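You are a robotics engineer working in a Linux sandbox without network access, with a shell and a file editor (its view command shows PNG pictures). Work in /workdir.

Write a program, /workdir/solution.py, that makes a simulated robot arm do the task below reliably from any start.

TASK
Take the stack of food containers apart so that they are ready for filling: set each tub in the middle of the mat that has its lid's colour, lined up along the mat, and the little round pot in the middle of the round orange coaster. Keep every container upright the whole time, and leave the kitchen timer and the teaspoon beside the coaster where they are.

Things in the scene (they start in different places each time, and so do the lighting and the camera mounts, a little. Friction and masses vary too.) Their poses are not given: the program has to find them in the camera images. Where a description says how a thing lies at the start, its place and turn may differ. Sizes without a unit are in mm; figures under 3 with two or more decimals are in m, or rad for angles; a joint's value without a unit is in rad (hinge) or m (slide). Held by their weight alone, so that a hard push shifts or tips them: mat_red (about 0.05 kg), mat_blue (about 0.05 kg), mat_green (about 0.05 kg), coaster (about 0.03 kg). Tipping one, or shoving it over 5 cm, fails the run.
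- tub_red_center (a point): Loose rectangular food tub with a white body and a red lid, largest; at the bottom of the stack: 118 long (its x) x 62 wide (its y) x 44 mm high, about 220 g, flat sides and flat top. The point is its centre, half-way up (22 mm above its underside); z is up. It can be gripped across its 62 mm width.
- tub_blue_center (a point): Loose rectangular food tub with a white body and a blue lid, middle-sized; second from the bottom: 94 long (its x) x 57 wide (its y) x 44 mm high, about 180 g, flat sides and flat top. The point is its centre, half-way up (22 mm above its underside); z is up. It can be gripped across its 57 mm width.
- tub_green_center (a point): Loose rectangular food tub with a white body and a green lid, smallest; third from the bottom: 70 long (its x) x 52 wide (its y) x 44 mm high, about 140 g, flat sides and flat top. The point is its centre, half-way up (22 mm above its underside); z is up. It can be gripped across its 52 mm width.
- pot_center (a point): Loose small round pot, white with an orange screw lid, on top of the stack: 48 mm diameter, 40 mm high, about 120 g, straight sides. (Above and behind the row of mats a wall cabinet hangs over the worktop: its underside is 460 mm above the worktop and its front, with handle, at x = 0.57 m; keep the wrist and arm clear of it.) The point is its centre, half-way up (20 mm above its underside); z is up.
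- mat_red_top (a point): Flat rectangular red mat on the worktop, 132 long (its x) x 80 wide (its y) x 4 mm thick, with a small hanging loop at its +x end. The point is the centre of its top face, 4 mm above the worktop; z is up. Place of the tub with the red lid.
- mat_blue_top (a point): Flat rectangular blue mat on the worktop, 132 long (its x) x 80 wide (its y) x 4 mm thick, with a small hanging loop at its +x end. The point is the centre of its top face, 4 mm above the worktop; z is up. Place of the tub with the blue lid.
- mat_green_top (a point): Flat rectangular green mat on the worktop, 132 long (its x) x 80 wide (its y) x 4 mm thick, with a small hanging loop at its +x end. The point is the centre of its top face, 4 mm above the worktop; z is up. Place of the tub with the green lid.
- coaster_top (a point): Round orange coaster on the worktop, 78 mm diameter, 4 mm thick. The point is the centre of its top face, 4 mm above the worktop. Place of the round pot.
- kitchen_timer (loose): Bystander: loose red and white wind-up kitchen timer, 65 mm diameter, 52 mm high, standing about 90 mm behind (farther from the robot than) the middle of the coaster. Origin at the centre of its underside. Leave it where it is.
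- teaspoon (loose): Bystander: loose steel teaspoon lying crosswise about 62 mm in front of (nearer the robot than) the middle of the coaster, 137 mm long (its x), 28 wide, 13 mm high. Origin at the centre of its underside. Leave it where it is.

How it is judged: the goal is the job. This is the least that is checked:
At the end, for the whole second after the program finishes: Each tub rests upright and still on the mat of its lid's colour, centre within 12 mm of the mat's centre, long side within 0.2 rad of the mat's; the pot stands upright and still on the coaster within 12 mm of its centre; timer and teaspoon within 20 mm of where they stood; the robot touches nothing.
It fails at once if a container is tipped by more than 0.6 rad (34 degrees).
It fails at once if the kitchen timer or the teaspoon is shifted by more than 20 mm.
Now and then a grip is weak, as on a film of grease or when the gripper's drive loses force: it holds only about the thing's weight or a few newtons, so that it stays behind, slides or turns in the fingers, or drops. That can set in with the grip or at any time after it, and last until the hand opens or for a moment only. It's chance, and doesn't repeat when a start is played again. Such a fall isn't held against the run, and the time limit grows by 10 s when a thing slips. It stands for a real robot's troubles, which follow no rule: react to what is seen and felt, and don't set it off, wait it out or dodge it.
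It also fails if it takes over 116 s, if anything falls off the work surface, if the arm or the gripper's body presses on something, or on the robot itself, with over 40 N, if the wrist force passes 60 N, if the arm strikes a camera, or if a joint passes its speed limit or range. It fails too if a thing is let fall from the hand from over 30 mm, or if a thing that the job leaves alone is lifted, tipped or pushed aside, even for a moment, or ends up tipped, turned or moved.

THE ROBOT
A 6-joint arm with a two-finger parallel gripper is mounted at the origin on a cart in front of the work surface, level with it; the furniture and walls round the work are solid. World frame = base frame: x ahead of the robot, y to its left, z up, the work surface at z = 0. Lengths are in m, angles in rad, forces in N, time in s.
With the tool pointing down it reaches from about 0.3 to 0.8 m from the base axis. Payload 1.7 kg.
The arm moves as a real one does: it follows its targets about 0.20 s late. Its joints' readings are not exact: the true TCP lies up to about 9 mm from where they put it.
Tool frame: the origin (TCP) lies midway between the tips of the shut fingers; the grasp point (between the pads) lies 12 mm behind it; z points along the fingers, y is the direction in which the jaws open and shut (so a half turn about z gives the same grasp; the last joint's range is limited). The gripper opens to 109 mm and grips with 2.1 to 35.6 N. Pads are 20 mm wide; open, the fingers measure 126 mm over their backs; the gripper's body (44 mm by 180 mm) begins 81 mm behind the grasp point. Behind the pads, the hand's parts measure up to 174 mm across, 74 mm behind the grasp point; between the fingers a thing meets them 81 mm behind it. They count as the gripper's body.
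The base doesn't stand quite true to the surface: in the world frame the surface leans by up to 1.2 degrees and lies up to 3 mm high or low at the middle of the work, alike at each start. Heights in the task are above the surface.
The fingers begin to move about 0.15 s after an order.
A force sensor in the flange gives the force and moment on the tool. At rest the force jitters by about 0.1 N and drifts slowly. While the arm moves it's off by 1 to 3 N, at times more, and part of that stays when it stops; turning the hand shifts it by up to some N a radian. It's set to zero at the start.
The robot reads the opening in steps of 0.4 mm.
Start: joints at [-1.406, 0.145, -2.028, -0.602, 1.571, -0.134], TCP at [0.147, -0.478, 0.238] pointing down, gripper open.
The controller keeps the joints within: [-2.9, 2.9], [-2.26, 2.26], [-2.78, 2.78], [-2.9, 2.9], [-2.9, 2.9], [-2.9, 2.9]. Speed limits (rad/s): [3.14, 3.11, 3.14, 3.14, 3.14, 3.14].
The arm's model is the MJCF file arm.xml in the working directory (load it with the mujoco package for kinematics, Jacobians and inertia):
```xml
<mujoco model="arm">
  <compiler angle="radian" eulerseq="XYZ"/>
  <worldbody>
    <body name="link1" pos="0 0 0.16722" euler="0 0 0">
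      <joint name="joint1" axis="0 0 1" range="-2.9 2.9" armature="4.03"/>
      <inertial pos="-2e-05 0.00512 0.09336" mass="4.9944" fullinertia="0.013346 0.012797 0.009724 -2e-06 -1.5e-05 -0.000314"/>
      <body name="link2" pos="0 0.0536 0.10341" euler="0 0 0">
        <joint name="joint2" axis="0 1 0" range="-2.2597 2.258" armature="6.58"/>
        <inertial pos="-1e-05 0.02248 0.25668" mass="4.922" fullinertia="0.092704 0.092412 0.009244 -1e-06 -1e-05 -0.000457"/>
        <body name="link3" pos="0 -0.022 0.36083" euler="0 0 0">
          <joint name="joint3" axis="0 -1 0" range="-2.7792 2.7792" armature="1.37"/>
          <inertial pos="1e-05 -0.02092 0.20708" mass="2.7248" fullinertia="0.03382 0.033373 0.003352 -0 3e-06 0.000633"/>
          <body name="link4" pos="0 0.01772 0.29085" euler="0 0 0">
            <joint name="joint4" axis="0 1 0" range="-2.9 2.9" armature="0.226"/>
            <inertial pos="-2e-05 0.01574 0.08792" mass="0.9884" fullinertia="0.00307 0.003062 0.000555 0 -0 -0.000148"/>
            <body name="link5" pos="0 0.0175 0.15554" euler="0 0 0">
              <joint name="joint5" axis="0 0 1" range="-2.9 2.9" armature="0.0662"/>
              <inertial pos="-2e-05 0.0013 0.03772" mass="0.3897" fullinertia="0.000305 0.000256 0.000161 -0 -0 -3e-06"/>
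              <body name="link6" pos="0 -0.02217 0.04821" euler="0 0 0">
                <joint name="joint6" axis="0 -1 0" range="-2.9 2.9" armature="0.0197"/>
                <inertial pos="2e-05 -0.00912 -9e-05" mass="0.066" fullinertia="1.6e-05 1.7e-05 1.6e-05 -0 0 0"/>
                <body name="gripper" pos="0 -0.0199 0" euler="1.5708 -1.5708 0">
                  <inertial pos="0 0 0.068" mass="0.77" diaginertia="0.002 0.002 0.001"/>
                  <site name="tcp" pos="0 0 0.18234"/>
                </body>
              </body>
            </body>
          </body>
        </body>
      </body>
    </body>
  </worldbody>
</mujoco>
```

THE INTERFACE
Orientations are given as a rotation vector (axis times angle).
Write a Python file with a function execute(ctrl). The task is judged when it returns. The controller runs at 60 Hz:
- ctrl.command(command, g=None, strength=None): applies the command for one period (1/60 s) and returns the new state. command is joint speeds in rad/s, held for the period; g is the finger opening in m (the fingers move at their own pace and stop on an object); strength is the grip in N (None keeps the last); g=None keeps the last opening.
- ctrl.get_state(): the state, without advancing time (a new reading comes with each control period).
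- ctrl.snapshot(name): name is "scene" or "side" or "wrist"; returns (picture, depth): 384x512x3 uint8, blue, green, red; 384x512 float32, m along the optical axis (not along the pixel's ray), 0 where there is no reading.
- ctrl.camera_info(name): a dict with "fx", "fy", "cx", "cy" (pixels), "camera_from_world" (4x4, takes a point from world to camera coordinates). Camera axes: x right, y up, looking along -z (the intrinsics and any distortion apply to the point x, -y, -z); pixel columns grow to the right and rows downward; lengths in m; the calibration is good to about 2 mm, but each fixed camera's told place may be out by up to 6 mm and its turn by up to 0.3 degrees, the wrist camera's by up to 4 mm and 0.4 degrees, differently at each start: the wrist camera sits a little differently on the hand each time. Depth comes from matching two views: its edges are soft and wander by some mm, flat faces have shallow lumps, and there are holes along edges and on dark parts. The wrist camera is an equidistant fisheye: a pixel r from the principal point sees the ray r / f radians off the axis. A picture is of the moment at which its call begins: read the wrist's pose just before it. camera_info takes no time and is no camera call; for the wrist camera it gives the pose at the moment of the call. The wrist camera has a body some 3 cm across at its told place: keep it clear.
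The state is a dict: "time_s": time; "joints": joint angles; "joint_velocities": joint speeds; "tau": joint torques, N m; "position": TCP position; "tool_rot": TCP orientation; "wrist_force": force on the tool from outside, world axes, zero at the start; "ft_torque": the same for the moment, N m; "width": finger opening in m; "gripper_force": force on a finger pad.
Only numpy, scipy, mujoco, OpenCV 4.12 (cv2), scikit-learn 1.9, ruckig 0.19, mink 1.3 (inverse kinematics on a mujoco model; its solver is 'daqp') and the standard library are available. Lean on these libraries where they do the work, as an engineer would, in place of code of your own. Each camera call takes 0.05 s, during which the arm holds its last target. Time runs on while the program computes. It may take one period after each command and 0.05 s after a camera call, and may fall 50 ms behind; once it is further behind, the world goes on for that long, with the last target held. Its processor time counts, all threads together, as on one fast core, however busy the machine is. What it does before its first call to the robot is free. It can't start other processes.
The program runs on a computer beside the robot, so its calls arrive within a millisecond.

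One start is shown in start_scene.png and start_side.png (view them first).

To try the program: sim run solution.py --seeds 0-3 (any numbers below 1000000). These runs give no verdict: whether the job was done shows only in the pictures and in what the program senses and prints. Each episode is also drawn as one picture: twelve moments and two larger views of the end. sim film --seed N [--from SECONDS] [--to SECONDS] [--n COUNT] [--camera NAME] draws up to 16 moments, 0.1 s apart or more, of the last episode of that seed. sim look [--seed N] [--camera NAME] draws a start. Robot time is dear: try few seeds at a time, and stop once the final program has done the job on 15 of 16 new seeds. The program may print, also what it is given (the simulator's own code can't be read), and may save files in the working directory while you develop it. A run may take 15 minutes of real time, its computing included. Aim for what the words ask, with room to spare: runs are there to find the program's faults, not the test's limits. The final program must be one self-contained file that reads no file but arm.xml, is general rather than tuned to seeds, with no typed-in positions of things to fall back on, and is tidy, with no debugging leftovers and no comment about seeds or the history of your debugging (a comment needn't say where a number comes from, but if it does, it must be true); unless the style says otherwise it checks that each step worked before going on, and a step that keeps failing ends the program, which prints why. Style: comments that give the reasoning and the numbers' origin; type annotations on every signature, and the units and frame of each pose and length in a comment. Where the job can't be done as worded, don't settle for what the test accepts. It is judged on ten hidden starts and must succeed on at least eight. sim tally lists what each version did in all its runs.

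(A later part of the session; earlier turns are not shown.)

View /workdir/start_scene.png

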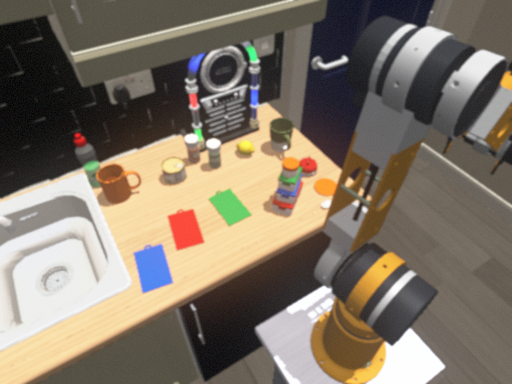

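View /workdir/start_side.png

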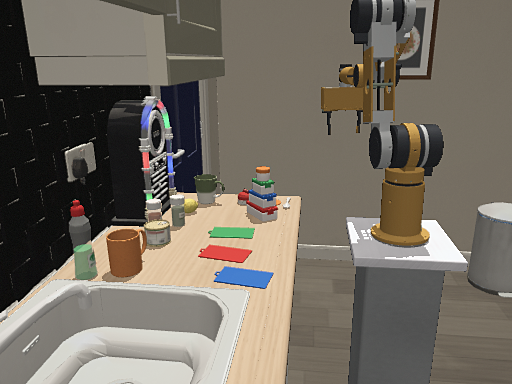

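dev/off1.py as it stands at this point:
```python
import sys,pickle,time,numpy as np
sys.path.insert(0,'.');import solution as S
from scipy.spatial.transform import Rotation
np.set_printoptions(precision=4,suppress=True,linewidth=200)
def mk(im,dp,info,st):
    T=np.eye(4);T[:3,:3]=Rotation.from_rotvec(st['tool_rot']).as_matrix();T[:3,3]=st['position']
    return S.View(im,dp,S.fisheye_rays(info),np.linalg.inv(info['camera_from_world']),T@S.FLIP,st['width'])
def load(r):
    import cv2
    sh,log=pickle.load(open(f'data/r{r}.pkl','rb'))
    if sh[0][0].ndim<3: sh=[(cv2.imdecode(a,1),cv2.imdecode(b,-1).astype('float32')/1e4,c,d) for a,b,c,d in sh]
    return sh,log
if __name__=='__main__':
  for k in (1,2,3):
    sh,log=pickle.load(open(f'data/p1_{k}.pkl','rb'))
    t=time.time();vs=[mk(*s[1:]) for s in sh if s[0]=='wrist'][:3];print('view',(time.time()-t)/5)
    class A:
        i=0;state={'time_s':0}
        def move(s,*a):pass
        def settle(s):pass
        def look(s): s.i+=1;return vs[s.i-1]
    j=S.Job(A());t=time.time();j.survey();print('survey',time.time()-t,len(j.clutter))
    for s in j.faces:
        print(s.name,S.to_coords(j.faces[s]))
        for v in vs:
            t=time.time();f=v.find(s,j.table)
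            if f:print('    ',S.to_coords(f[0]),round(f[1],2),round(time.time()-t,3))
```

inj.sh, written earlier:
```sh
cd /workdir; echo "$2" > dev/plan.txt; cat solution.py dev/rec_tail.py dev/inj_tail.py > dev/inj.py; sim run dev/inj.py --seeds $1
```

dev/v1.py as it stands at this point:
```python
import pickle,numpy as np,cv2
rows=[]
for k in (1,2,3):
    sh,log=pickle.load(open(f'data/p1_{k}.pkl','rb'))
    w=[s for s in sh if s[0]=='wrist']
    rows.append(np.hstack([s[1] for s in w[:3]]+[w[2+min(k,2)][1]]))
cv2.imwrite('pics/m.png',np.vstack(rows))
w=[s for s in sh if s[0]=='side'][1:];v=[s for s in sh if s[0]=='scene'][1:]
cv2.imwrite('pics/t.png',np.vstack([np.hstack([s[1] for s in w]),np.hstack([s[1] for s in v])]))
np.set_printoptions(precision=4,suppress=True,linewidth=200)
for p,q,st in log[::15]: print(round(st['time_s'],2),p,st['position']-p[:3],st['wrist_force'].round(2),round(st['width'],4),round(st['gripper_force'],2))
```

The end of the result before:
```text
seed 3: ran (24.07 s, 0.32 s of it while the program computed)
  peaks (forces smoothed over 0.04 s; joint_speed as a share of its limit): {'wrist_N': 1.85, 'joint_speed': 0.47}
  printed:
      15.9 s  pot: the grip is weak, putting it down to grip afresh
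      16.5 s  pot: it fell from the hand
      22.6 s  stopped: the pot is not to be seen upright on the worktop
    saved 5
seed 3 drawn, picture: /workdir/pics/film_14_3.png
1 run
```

```bash
cd /workdir; cat > dev/mont.py <<'E'
import sys,cv2;sys.path.insert(0,'dev');from off1 import *
sh,log=load(sys.argv[1]);a,b=map(float,sys.argv[2:4])
ims=[]
for s in sh:
    if a<s[3]['time_s']<b:
        im=s[0].copy();cv2.putText(im,f"{s[3]['time_s']:.1f} {s[3]['position'].round(3)}",(5,375),0,.6,(255,255,255),2);ims.append(im)
while len(ims)%3: ims.append(ims[0]*0)
cv2.imwrite('pics/m.png',np.vstack([np.hstack(ims[i:i+3]) for i in range(0,len(ims),3)]))
E
python dev/mont.py 5 12 30; sim film --seed 3 --from 15.4 --to 17 --n 12 --camera side
```

View /workdir/pics/m.png

```text
picture: /workdir/pics/part_2_3.png
```

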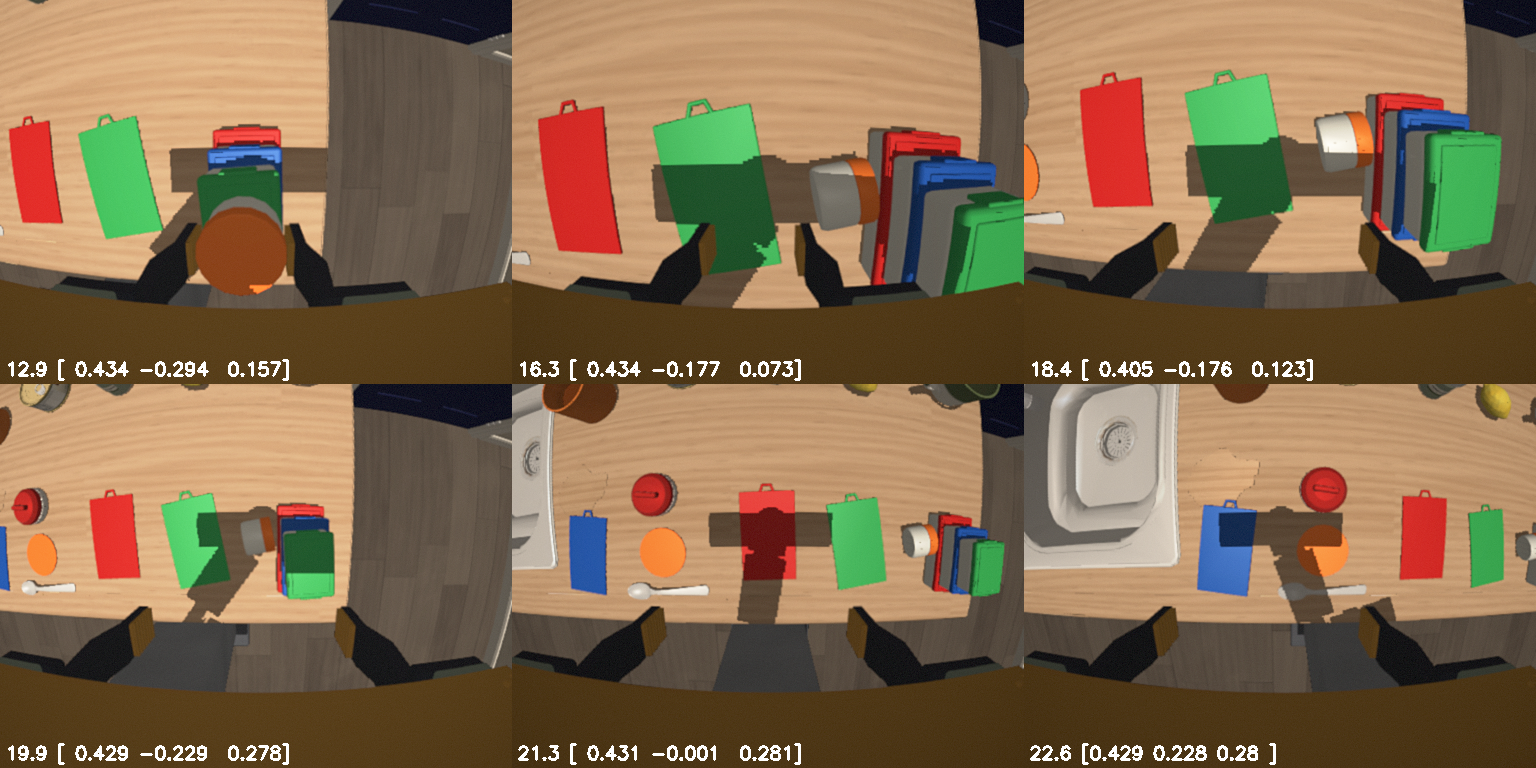

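```bash
cd /workdir; sh dev/inj.sh 3 '{1:(4.3,.3),3:(0.3,.6),4:(3.0,.3),6:(1.2,.3)}'; sh dev/inj.sh 5 '{2:(1.9,.3),4:(2.6,.3),6:(2.6,.3)}'
```

```text
seed 3: ran (77.32 s, 0.82 s of it while the program computed)
  peaks (forces smoothed over 0.04 s; joint_speed as a share of its limit): {'wrist_N': 11.39, 'joint_speed': 0.47}
  printed:
      17.4 s  pot: the grip is weak, putting it down to grip afresh
      18.0 s  pot: it fell from the hand
      29.7 s  pot: in place, 2.0 mm and 0.001 rad off
      38.1 s  green tub: the grip is weak, putting it down to grip afresh
      46.6 s  green tub: the grip is weak, putting it down to grip afresh
      47.2 s  green tub: it fell from the hand
      57.2 s  green tub: in place, 1.4 mm and 0.015 rad off
      58.7 s  pot: in place, 2.0 mm and 0.000 rad off
      69.4 s  blue tub: the grip is weak, putting it down to grip afresh
      69.9 s  blue tub: it fell from the hand
      75.6 s  stopped: the blue tub is not to be seen upright on the worktop
    saved 6
seed 3 drawn, picture: /workdir/pics/film_15_3.png
1 run
seed 5: ran (88.99 s, 0.94 s of it while the program computed)
  peaks (forces smoothed over 0.04 s; joint_speed as a share of its limit): {'wrist_N': 9.57, 'joint_speed': 0.56}
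  printed:
      21.9 s  pot: in place, 2.0 mm and 0.005 rad off
      28.2 s  green tub: the grip is weak, putting it down to grip afresh
      28.7 s  green tub: it fell from the hand
      45.3 s  green tub: in place, 1.6 mm and 0.006 rad off
      46.4 s  pot: in place, 2.1 mm and 0.005 rad off
      56.1 s  blue tub: the grip is weak, putting it down to grip afresh
      56.6 s  blue tub: it fell from the hand
      67.3 s  blue tub: in place, 0.8 mm and 0.013 rad off
      68.3 s  pot: in place, 2.0 mm and 0.005 rad off
      69.5 s  green tub: in place, 1.7 mm and 0.004 rad off
      80.2 s  red tub: the grip is weak, putting it down to grip afresh
      80.7 s  red tub: it fell from the hand
      87.0 s  stopped: the red tub is not to be seen upright on the worktop
    saved 7
seed 5 drawn, picture: /workdir/pics/film_16_5.png
1 run
```

```bash
cd /workdir; python dev/mont.py 6 67 80; cp pics/m.png pics/t.png; python dev/mont.py 7 77 90
```

View /workdir/pics/t.png

View /workdir/pics/m.png

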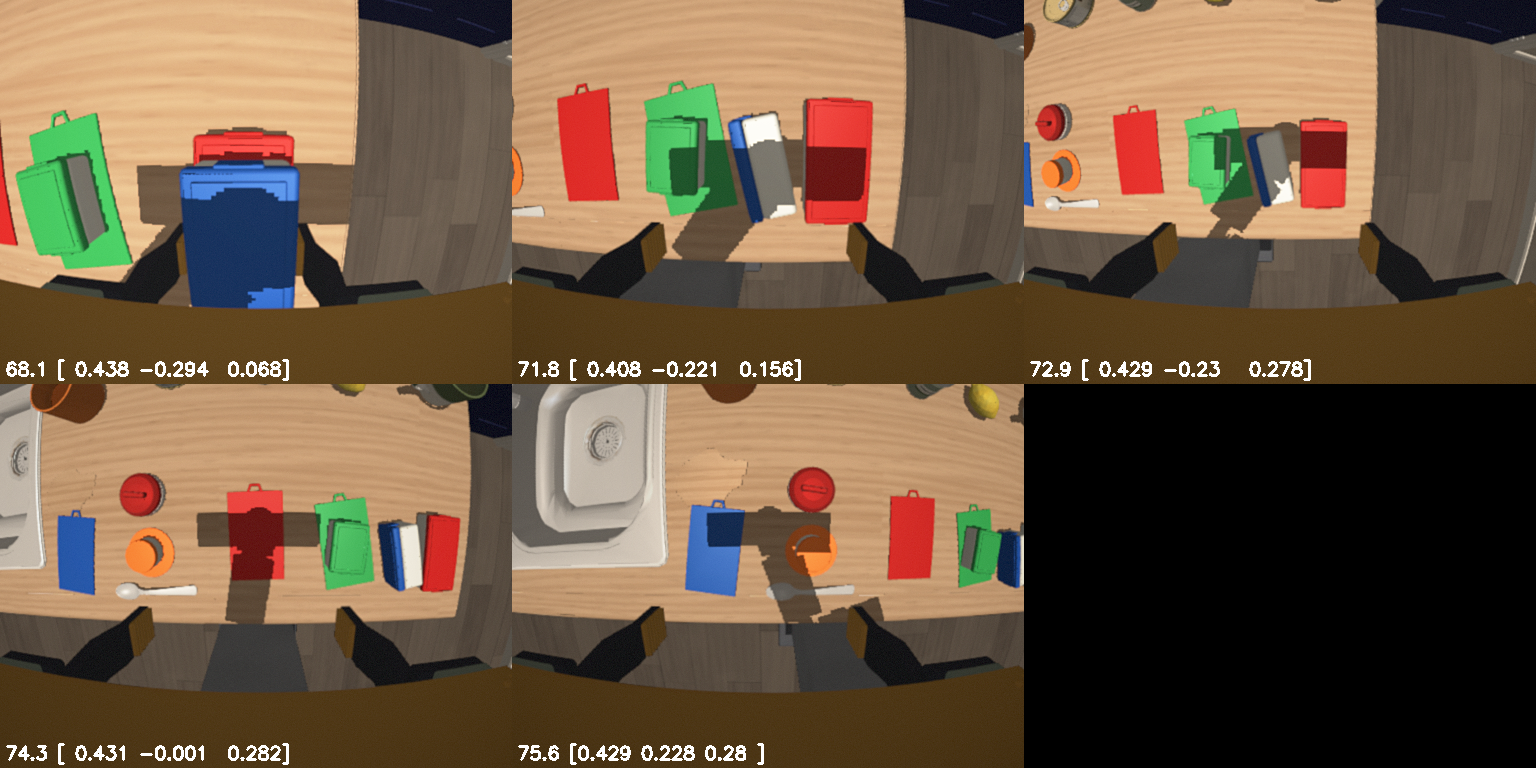

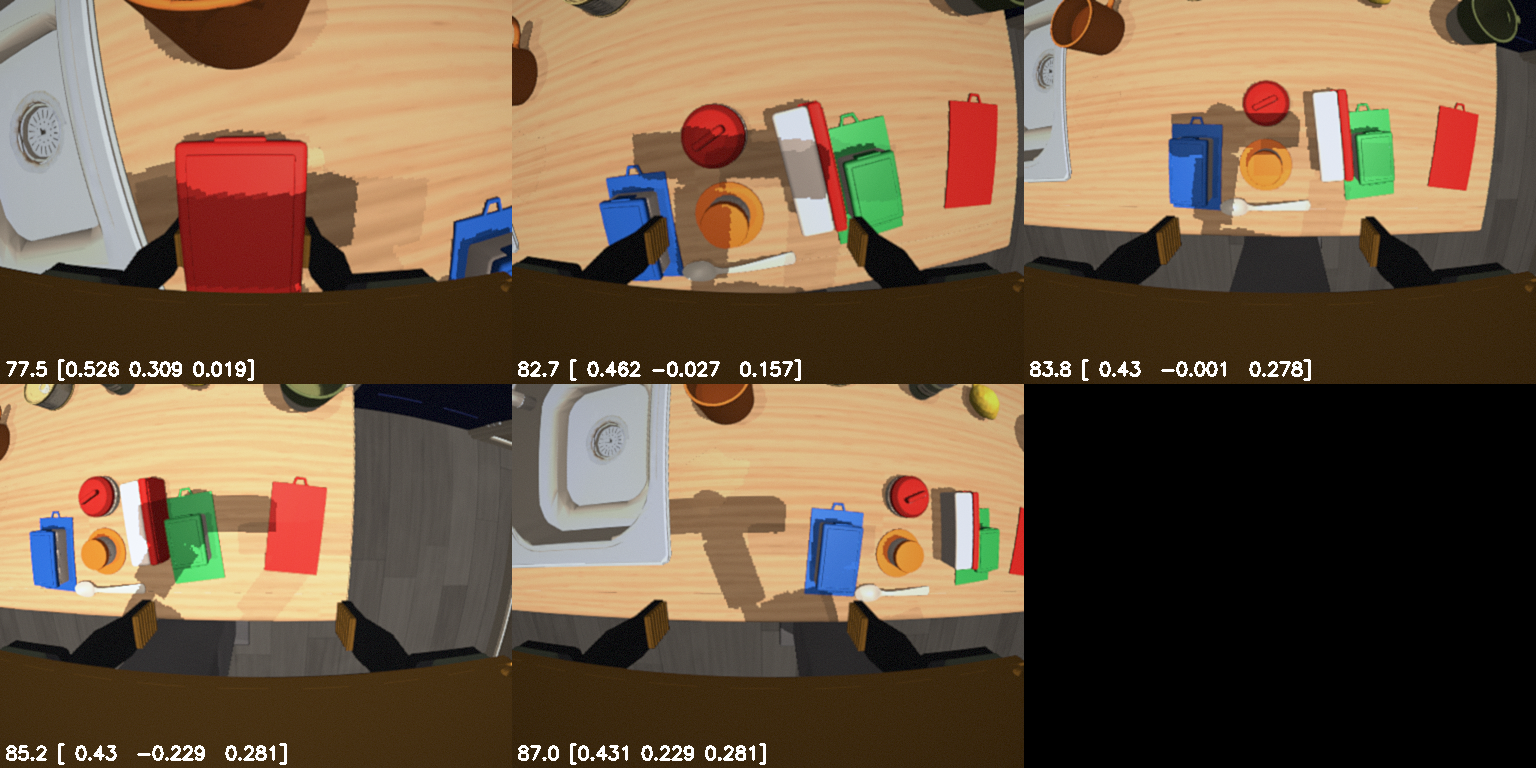

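```bash
cd /workdir; sed -n '/^class Job/,$p' solution.py; awk 'length>120{print FILENAME": "FNR": "length}' solution.py
cat > dev/hsv.py <<'E'
import sys,cv2;sys.path.insert(0,'dev');from off1 import *
table=S.to_pose(np.array([.45,0,.008,0,-.004,-.027]))
for r in sys.argv[1:]:
    sh,log=load(r);acc={}
    for s in sh[3:]:
        if s[3]['gripper_force']>1: continue
        v=mk(*s);w=np.median(v.hsv[...,1][v.low])
        for shape in [*S.PLACES,*S.PLACES.values()]:
            f=v.find(shape,table,.8)
            if not f: continue
            P=S.into(f[0],v.points);m=(abs(P[...,2])<.003)&(S.outline_distance(shape,P[...,:2])<-.005)&~v.blocked
            h=v.hsv[m].astype(float);h[:,0]=(h[:,0]-S.HUES[shape.colour][0]+90)%180-90
            if shape.colour=='orange':
                h[:,1]-=w; acc.setdefault('wood',[]).append(np.percentile(v.hsv[v.low&(S.into(table,v.points)[...,2]<.004)&(abs(v.hsv[...,0]-15)<6)&(S.outline_distance(S.PLACES[list(S.PLACES)[0]],P[...,:2])>.02)]-[17,w,0],[1,97],axis=0))
            else: h[:,1]-=70
            acc.setdefault(shape.colour,[]).append(np.percentile(h,[2,98],axis=0))
    print(r,'  '.join(f"{k}: dH {np.min(a,0)[0,0]:.0f}..{np.max(a,0)[1,0]:.0f} S {(np.min(a,0)[0,1] if k!='wood' else np.max(a,0)[1,1]):.0f} V{np.min(a,0)[0,2]:.0f}" for k,a in sorted(acc.items())))
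E
python dev/hsv.py 0 1 2 3 4 6 7
```

```text
class Job:
    """What is known of the worktop, and the steps that move the containers."""

    def __init__(self, arm: Arm) -> None:
        self.arm = arm
        self.table = np.eye(4)  # pose on the worktop's plane
        self.faces: dict[Shape, Array] = {}  # last known pose of each face
        self.clutter = np.empty((0, 3))  # world points (m) on all that stands up and is to stay
        self.placed: set[Shape] = set()  # containers seen in place since anything last fell
        self.unsure: set[Shape] = set()  # places that a falling container may have moved

    def say(self, text: str) -> None:
        print(f"{self.arm.state['time_s']:6.1f} s  {text}")

    # -- keeping clear

    def table_z(self, xy: Array) -> float:
        """World z (m) of the worktop under a world x, y (m)."""
        normal, origin = self.table[:3, 2], self.table[:3, 3]
        return float(origin[2] - normal[:2] @ (xy[:2] - origin[:2]) / normal[2])

    def obstacles(self, without: Shape | None = None) -> Array:
        """World points (m) on the clutter and the containers."""
        return np.vstack([self.clutter] + [surface_points(shape, self.faces[shape])
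                                           for shape in PLACES if shape != without])

    def clearance(self, hand: Array, opening: float, points: Array) -> float:
        """Least gap (m) between the points and the hand on its way straight down to a pose."""
        local = into(hand, points)
        local = local[local[:, 2] > 0.005 - TIP_GAP]  # what the container stands on is not in the way
        gaps = []
        for centre, half in hand_boxes(opening):
            offset = local - centre
            offset[:, 2] = np.minimum(offset[:, 2], 0.0)  # each box sweeps all that is above it
            gaps.append(box_distance(offset, half).min(initial=np.inf))
        return float(min(gaps))

    def safe_z(self, coords: Array, boxes: list[tuple[Array, Array]], points: Array) -> float:
        """Lowest world z (m) of the TCP at which the boxes (hand frame) pass over the points."""
        local = into(shift(*coords[:2], yaw=coords[3]), points)
        lowest = -np.inf
        for centre, half in boxes:
            under = np.all(np.abs(local[:, :2] - centre[:2]) < half[:2] + SIDE_MARGIN, axis=1)
            floor = local[under, 2].max(initial=self.table_z(coords) + 0.004)  # mats are 4 mm thick
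            lowest = max(lowest, floor + TOP_MARGIN - (centre[2] - half[2]))
        return lowest

    def route(self, goal: Array, boxes: list[tuple[Array, Array]], points: Array, low: bool) -> list[Array]:
        """Waypoints up, across and down to goal (coordinates as in to_pose).

        With low, the way steps down as soon as the highest obstacle is behind.
        """
        start = self.arm.target
        span = np.linalg.norm(goal[:2] - start[:2])
        line = np.linspace(start, goal, 2 + int(max(span / 0.012, abs(goal[3] - start[3]) / 0.15)))
        needed = np.array([self.safe_z(coords, boxes, points) for coords in line])
        ahead = np.maximum(np.maximum.accumulate(needed[::-1])[::-1], goal[2])
        high = max(ahead[0], start[2])

        def at(coords: Array, z: float) -> Array:
            return np.r_[coords[:2], z, coords[3:]]

        gain = (high - ahead) * np.linspace(span, 0.0, len(line))  # m^2 of height times way saved
        k = int(gain.argmax())
        if low and gain[k] > 0.03 * 0.08:
            way = [at(start, high), at(line[k], high), at(line[k], ahead[k]), at(goal, ahead[k]), goal]
        else:  # ends above the obstacles' level need no vertical leg
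            way = [at(start, max(start[2], needed.max())), at(goal, ahead[0]), goal]
        return self.duck([start] + way)

    def duck(self, way: list[Array]) -> list[Array]:
        """The waypoints after the first, bent round the cabinet's front edge, without repeats."""
        ceiling = self.table_z(np.array([CABINET_X, way[-1][1]])) + CABINET_Z
        bent = [way[0]]
        for point in way[1:]:
            last, point = bent[-1], point.copy()
            if point[0] > CABINET_X:
                point[2] = min(point[2], ceiling)
            if (last[0] > CABINET_X) != (point[0] > CABINET_X):
                corner = last + (point - last) * (CABINET_X - last[0]) / (point[0] - last[0])
                if corner[2] > ceiling + 0.002:
                    bent.append(np.r_[corner[:2], ceiling, corner[3:]])
            if np.abs(point - bent[-1]).max() > 0.001:
                bent.append(point)
        return bent[1:]

    def travel(self, goal: Array) -> None:
        """Take the empty hand, opening it wide, to goal (coordinates as in to_pose)."""
        boxes = hand_boxes(OPEN) + hand_boxes(self.arm.state["width"])
        for point in self.route(goal, boxes, self.obstacles(), low=False):
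            if point[2] <= self.arm.target[2] or np.any(point[:2] != self.arm.target[:2]):
                self.arm.opening = OPEN  # not on the way up: neighbours may stand close
            self.arm.move(point, FREE)
        self.arm.open(OPEN)
        self.arm.settle()

    # -- finding things

    def survey(self) -> None:
        """Find the worktop, the containers, their places and the clutter."""
        views = []
        for position in VIEWPOINTS:
            self.arm.move(np.r_[position, 0.0, 0.0, 0.0], FREE)
            self.arm.settle()
            views.append(self.arm.look())
        self.table = fit_plane(np.vstack([view.points[view.low] for view in views]))

        pot, *tubs = PLACES
        for shape in (pot, *PLACES.values()):
            fits = [fit for view in views if (fit := view.find(shape, self.table))]
            if not fits:
                raise Failure(f"the {shape.name} is not in sight")
            self.faces[shape] = max(fits, key=lambda fit: fit[1])[0]

        points = np.vstack([view.points[view.usable & view.solid][::2] for view in views]).astype(float)
        points = points[into(self.table, points)[:, 2] > 0.009]  # above the mats and the depth's lumps
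        points = np.unique(np.round(points / 0.005), axis=0) * 0.005  # one per 5 mm cell
        self.guess_stack(views, tubs, self.faces[pot] @ shift(z=-pot.height))
        stack = np.vstack([surface_points(shape, self.faces[shape]) for shape in PLACES])
        points = points[cKDTree(stack).query(points)[0] > 0.022]  # covers the guess's error
        self.clutter = points[cKDTree(points).query_ball_point(points, 0.009, return_length=True) > 3]

    def guess_stack(self, views: list[View], tubs: list[Shape], top: Array) -> None:
        """Rough poses of the lids under the pose top, from the rims that show in the views."""
        for tub in tubs:
            points = np.vstack([view.points[view.coloured(tub.colour) & view.usable & view.solid]
                                for view in views])
            rim = into(top, points)
            rim = rim[(np.abs(rim[:, 2] + 0.004) < 0.012) & (np.linalg.norm(rim[:, :2], axis=1) < 0.075), :2]
            if len(rim) < 20:
                raise Failure(f"the {tub.name} is not in sight under the pot")
            starts = [[0.0, 0.0, yaw] for yaw in np.linspace(-1.5, 1.5, 7)]
            rim = rim[::max(1, len(rim) // 300)]

            def misfit(p: Array) -> Array:
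                """How far (m) rim points lie outside the lid, and a weak pull to the one above."""
                cos, sin = np.cos(p[2]), np.sin(p[2])
                outside = outline_distance(tub, (rim - p[:2]) @ np.array([[cos, -sin], [sin, cos]]))
                return np.r_[np.maximum(outside, 0.0), 0.3 * p[:2]]

            best = min(starts, key=lambda p: np.sum(misfit(np.array(p)) ** 2))
            x, y, yaw = least_squares(misfit, best, loss="soft_l1", f_scale=0.002, x_scale=[1, 1, 20]).x
            face = top @ shift(x, y, yaw=yaw)
            self.faces[tub] = with_yaw(face, half_turn(to_coords(face)[3]))
            top = self.faces[tub] @ shift(z=-tub.height)

    def inspect(self, shape: Shape) -> bool:
        """Measure a face from close above where it was last known; tell whether it was seen."""
        face = to_coords(self.faces[shape])
        # The camera is 65 mm ahead of the TCP: 30 mm back puts the face mid-picture. The rise
        # gives a mat and the lid that later stands on it the same viewpoint.
        goal = to_coords(shift(*face[:3], yaw=face[3]) @ shift(x=-0.03, z=0.089 - shape.height))
        goal[:2] *= max(1.0, MIN_RADIUS / np.linalg.norm(goal[:2]))
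        if max(known[2, 3] for known in self.faces.values()) + TOP_MARGIN > self.table_z(goal) + CABINET_Z:
            goal[0] = min(goal[0], CABINET_X)  # the whole stack can't be crossed under the cabinet
        goal[2] = max(goal[2], self.safe_z(goal, hand_boxes(OPEN), self.obstacles()))
        self.travel(goal)
        view = self.arm.look()
        if not (fit := view.find(shape, self.table)):
            return False
        self.faces[shape] = fit[0]
        # A container that stands on its place leaves part of it in sight, in case that has moved.
        place = PLACES.get(shape)
        if place and self.misplacement(shape)[0] < 0.06 and (fit := view.find(place, self.table)):
            self.faces[place] = fit[0]
            self.unsure.discard(place)
        return True

    def search(self, shape: Shape) -> bool:
        """Look for a container from the viewpoints, nearest first; tell whether it was seen."""
        for position in sorted(VIEWPOINTS, key=lambda position: abs(position[1] - self.faces[shape][1, 3])):
            self.travel(np.r_[position, 0.0, 0.0, 0.0])
            if fit := self.arm.look().find(shape, self.table):
                self.faces[shape] = fit[0]
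                return True
        return False

    def locate(self, shape: Shape) -> None:
        """Measure a container from close above, wherever it has got to."""
        for _ in range(3):
            expected = self.faces[shape][:3, 3]
            if self.inspect(shape):
                if np.linalg.norm(self.faces[shape][:3, 3] - expected) < 0.03:  # seen from straight above
                    return
            elif not self.search(shape):
                break
        raise Failure(f"the {shape.name} is not to be seen upright on the worktop")

    def misplacement(self, shape: Shape) -> tuple[float, float]:
        """Distance (m) and turn (rad) of a container from standing flat mid-way on its place."""
        offset = np.linalg.inv(self.faces[PLACES[shape]] @ shift(z=shape.height)) @ self.faces[shape]
        turn = 0.0 if shape.round else abs(half_turn(to_coords(offset)[3]))
        return float(np.linalg.norm(offset[:3, 3])), max(turn, lean(offset))

    # -- handling

    def best_yaw(self, shape: Shape, face: Array, opening: float) -> Array:
        """A lid's pose; a round one is turned to leave room for the hand, opened so far (m)."""
        if not shape.round:
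            return face
        points = self.obstacles(without=shape)

        def merit(pose: Array) -> float:
            gap = self.clearance(pose @ shift(z=TIP_GAP - shape.height), opening, points)
            return min(gap, 0.025) - 0.002 * abs(to_coords(pose)[3])  # room enough, then least turn

        return max((with_yaw(face, yaw) for yaw in np.linspace(-np.pi / 2, np.pi / 2, 17)), key=merit)

    def plan_grip(self, shape: Shape) -> tuple[Array, float]:
        """The hand's pose and opening (m) for a grip: deep, central and wide open if there is room."""
        face = self.faces[shape]
        # The worktop itself can be in the fingers' way if the container has come to rest leaning.
        ground = np.mgrid[-0.08:0.08:0.005, -0.08:0.08:0.005].reshape(2, -1).T + face[:2, 3]
        points = np.vstack([self.obstacles(without=shape), np.c_[ground, np.full(len(ground), self.table_z(face[:2, 3]))]])
        slides = (0.0,) if shape.round else (0.0, -0.012, 0.012)  # m along a tub
        tried = []
        for rise, slide, play in itertools.product((0.0, 0.010), slides, (0.034, 0.024, 0.014)):
            opening = shape.width + play
            hand = self.best_yaw(shape, face, opening) @ shift(x=slide, z=TIP_GAP + rise - shape.height)
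            tried.append((self.clearance(hand, opening, points), hand, opening))
            if tried[-1][0] > 0.008:  # m, twice the error of the camera's mount
                break
        gap, hand, opening = max(tried, key=lambda option: option[0])
        if gap < -0.002:
            raise Failure(f"there is no room for the fingers beside the {shape.name}")
        return hand, opening

    def grip(self, shape: Shape) -> Hold:
        """Close the hand across a container that has just been measured."""
        arm = self.arm
        hand, arm.opening = self.plan_grip(shape)
        above = to_coords(hand @ shift(z=shape.height))  # fingertips TIP_GAP over the lid
        for point in self.route(above, hand_boxes(arm.opening), self.obstacles(without=shape), low=False):
            arm.move(point, FREE)
        arm.wait(0.1)
        if arm.lower(to_coords(hand), NEAR, BUMP):
            raise Miss("a finger met something on the way down")
        arm.settle()
        arm.opening = 0.0
        firm = arm.wait(1.2, lambda: arm.state["gripper_force"] > 0.7 * GRIP_FORCE)
        arm.wait(0.1)  # the container is still being pushed to the middle
        if not firm or abs(arm.state["width"] - shape.width) > 0.006:
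            raise Miss("the grip did not take")
        if not (hold := self.measure(shape)):
            raise Miss("it is not to be seen between the fingers")
        arm.least_width = shape.width - 0.008
        return hold

    def measure(self, shape: Shape) -> Hold | None:
        """See how a container sits in the hand."""
        view = self.arm.look()
        if not (fit := view.find(shape, self.table, least=0.25)):  # the hand hides half its outline
            return None
        pose = np.linalg.inv(view.hand) @ fit[0]  # hand frame
        if np.linalg.norm(pose[:2, 3]) > shape.length / 2:
            return None
        pose = with_yaw(pose, 0.0 if shape.round else half_turn(to_coords(pose)[3]))
        self.faces[shape] = view.hand @ pose
        lid = into(self.faces[shape], view.points)
        middle = (np.abs(lid[..., 2]) < 0.003) & (outline_distance(shape, lid[..., :2]) < -0.007) & ~view.blocked
        return Hold(shape, pose, middle, view.depth[middle])

    def has_slid(self, hold: Hold) -> bool:
        """Whether part of the held lid has risen or sunk by 4 mm, four times the depth's noise."""
        depth = self.arm.depth()[hold.pixels]
        return bool(np.mean((depth > 0) & (np.abs(depth - hold.depth) > 0.004)) > 0.15)

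    def carry(self, hold: Hold, face: Array, watch: bool) -> bool:
        """Bring a container over the spot where its lid is to be at face.

        With watch, stop and return False as soon as the grip weakens or the container slides.
        """
        arm, shape = self.arm, hold.shape
        goal = to_coords(face @ shift(z=LIFT) @ np.linalg.inv(hold.pose))
        if np.linalg.norm(goal[:2] - arm.target[:2]) < 0.012:  # already over it: no need to rise
            way = [goal] if goal[2] < arm.target[2] else []
        else:
            body = np.vstack([surface_points(shape, hold.pose @ shift(z=dz)) for dz in (0.0, TOP_MARGIN - LIFT)])
            load = ((body.max(axis=0) + body.min(axis=0)) / 2, np.ptp(body, axis=0) / 2)
            way = self.route(goal, hand_boxes(shape.width) + [load], self.obstacles(without=shape), low=True)
        periods = itertools.count(1)

        def loose() -> bool:
            # A picture stalls the arm for 0.05 s, so there is one every 12 periods only.
            return watch and (arm.state["gripper_force"] < 0.5 * GRIP_FORCE
                              or (next(periods) % 12 == 0 and self.has_slid(hold)))

        return not any(arm.move(point, CARRY, loose) for point in way)

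    def refuge(self, hold: Hold, origin: Array, destination: Array) -> Array:
        """The lid's pose at the nearest spot to put a container down: either end, or free room between."""
        shape, here = hold.shape, to_coords(to_pose(self.arm.target) @ hold.pose)
        points = self.obstacles(without=shape)
        spots = [origin, destination]
        for xy in [here[:2], *np.linspace(origin[:2, 3], destination[:2, 3], 40)]:
            face = with_yaw(self.table, here[3])
            face[:3, 3] = [*xy, self.table_z(xy) + 0.004 + shape.height]  # there may be a mat under it
            if (outline_distance(shape, into(face, points)[:, :2]).min() > 0.012 and
                    self.clearance(face @ np.linalg.inv(hold.pose), shape.width + RELEASE_PLAY, points) > 0.008):
                spots.append(face)
        return min(spots, key=lambda face: np.linalg.norm(face[:2, 3] - here[:2]) + max(0.0, face[2, 3] - here[2]))

    def set_down(self, hold: Hold, face: Array) -> None:
        """Lower a container until it stands, with its lid at about face."""
        arm = self.arm
        hold = self.measure(hold.shape) or hold
        hand, up = to_coords(face @ np.linalg.inv(hold.pose)), np.array([0, 0, 1, 0, 0, 0])
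        if not arm.lower(hand + 0.004 * up, NEAR, BUMP):
            arm.settle()
            # In a weak grip the container slides up the pads and no touch is felt; the stroke
            # ends well below the height's error, so it stands either way.
            arm.lower(hand - 0.008 * up, CREEP, TOUCH)
        self.faces[hold.shape] = face

    def let_go(self, shape: Shape) -> None:
        """Open just clear of the container, and draw the fingers up past its lid."""
        arm = self.arm
        arm.open(max(shape.width + RELEASE_PLAY, arm.state["width"]))
        for point in self.duck([arm.target, to_coords(to_pose(arm.target) @ shift(z=0.05))]):
            arm.move(point, CARRY)

    def transfer(self, shape: Shape) -> None:
        """Take a container that has just been measured to its place or, if it slides, to a refuge."""
        hold = self.grip(shape)
        origin = self.faces[shape]
        face = self.best_yaw(shape, self.faces[PLACES[shape]] @ shift(z=shape.height), shape.width + RELEASE_PLAY)
        if not self.carry(hold, face, watch=True):
            self.say(f"{shape.name}: the grip is weak, putting it down to grip afresh")
            self.arm.strength = FULL_FORCE
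            self.arm.settle()
            hold = self.measure(shape) or hold
            face = self.refuge(hold, origin, face)
            self.carry(hold, face, watch=False)
        self.set_down(hold, face)

    def deliver(self, shape: Shape) -> None:
        """Bring one container to its place, again if need be, until the camera shows it there."""
        place = PLACES[shape]
        self.locate(shape)
        for attempt in itertools.count():
            if place in self.unsure:
                self.unsure.discard(place)
                self.inspect(place)  # if the container hides it, what was measured before has to do
                self.locate(shape)
            distance, turn = self.misplacement(shape)
            if distance < PLACE_TOLERANCE[0] and turn < PLACE_TOLERANCE[1]:
                self.say(f"{shape.name}: in place, {distance * 1000:.1f} mm and {turn:.3f} rad off")
                self.placed.add(shape)
                return
            if attempt == ATTEMPTS:
                raise Failure(f"the {shape.name} is not in its place after {ATTEMPTS} grips")
            try:
                self.transfer(shape)
            except Miss as miss:
                self.say(f"{shape.name}: {miss}")
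                if isinstance(miss, Drop):  # it is somewhere below, and may have struck anything
                    hand = self.arm.target
                    self.faces[shape] = shift(*hand[:3], yaw=half_turn(hand[3]))
                    self.placed.clear()
                    self.unsure.update(PLACES.values())
            self.let_go(shape)
            self.locate(shape)

    def run(self) -> None:
        self.survey()
        for place in sorted(PLACES.values(), key=lambda place: -self.faces[place][1, 3]):
            if not self.inspect(place):
                raise Failure(f"the {place.name} is not to be seen from above")
        while waiting := [shape for shape in PLACES if shape not in self.placed]:
            self.deliver(waiting[0])


def execute(ctrl: Any) -> None:
    job = Job(Arm(ctrl))
    try:
        job.run()
        job.say("done")
    except Failure as failure:
        job.say(f"stopped: {failure}")
solution.py: 641: 123
0 blue: dH -4..0 S 78 V97  green: dH -4..3 S 54 V75  orange: dH -6..-3 S 71 V219  red: dH 3..4 S 124 V114  wood: dH -4..-1 S 7 V96
1 blue: dH -4..-1 S 86 V80  green: dH 3..6 S 62 V64  orange: dH -7..-1 S 66 V113  red: dH 1..5 S 103 V80  wood: dH -4..-1 S 9 V77
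2 blue: dH -4..-3 S 119 V112  green: dH 4..7 S 81 V63  orange: dH -7..-5 S 86 V124  red: dH 2..4 S 134 V166  wood: dH -4..-2 S 7 V90
3 blue: dH -3..-2 S 109 V64  green: dH 4..6 S 75 V82  orange: dH -7..2 S 77 V143  red: dH 2..4 S 121 V77  wood: dH -4..3 S 18 V87
4 blue: dH -3..-2 S 89 V108  green: dH 4..7 S 76 V84  orange: dH -6..3 S 59 V165  red: dH 2..4 S 116 V133  wood: dH -4..-1 S 8 V112
6 blue: dH -5..-2 S 72 V72  green: dH 3..6 S 62 V75  orange: dH -7..-1 S 62 V116  red: dH 1..4 S 111 V92  wood: dH -4..0 S 8 V82
7 blue: dH -4..-2 S 96 V93  green: dH 3..6 S 63 V81  orange: dH -7..2 S 61 V134  red: dH 2..4 S 105 V118  wood: dH -4..3 S 16 V103
```

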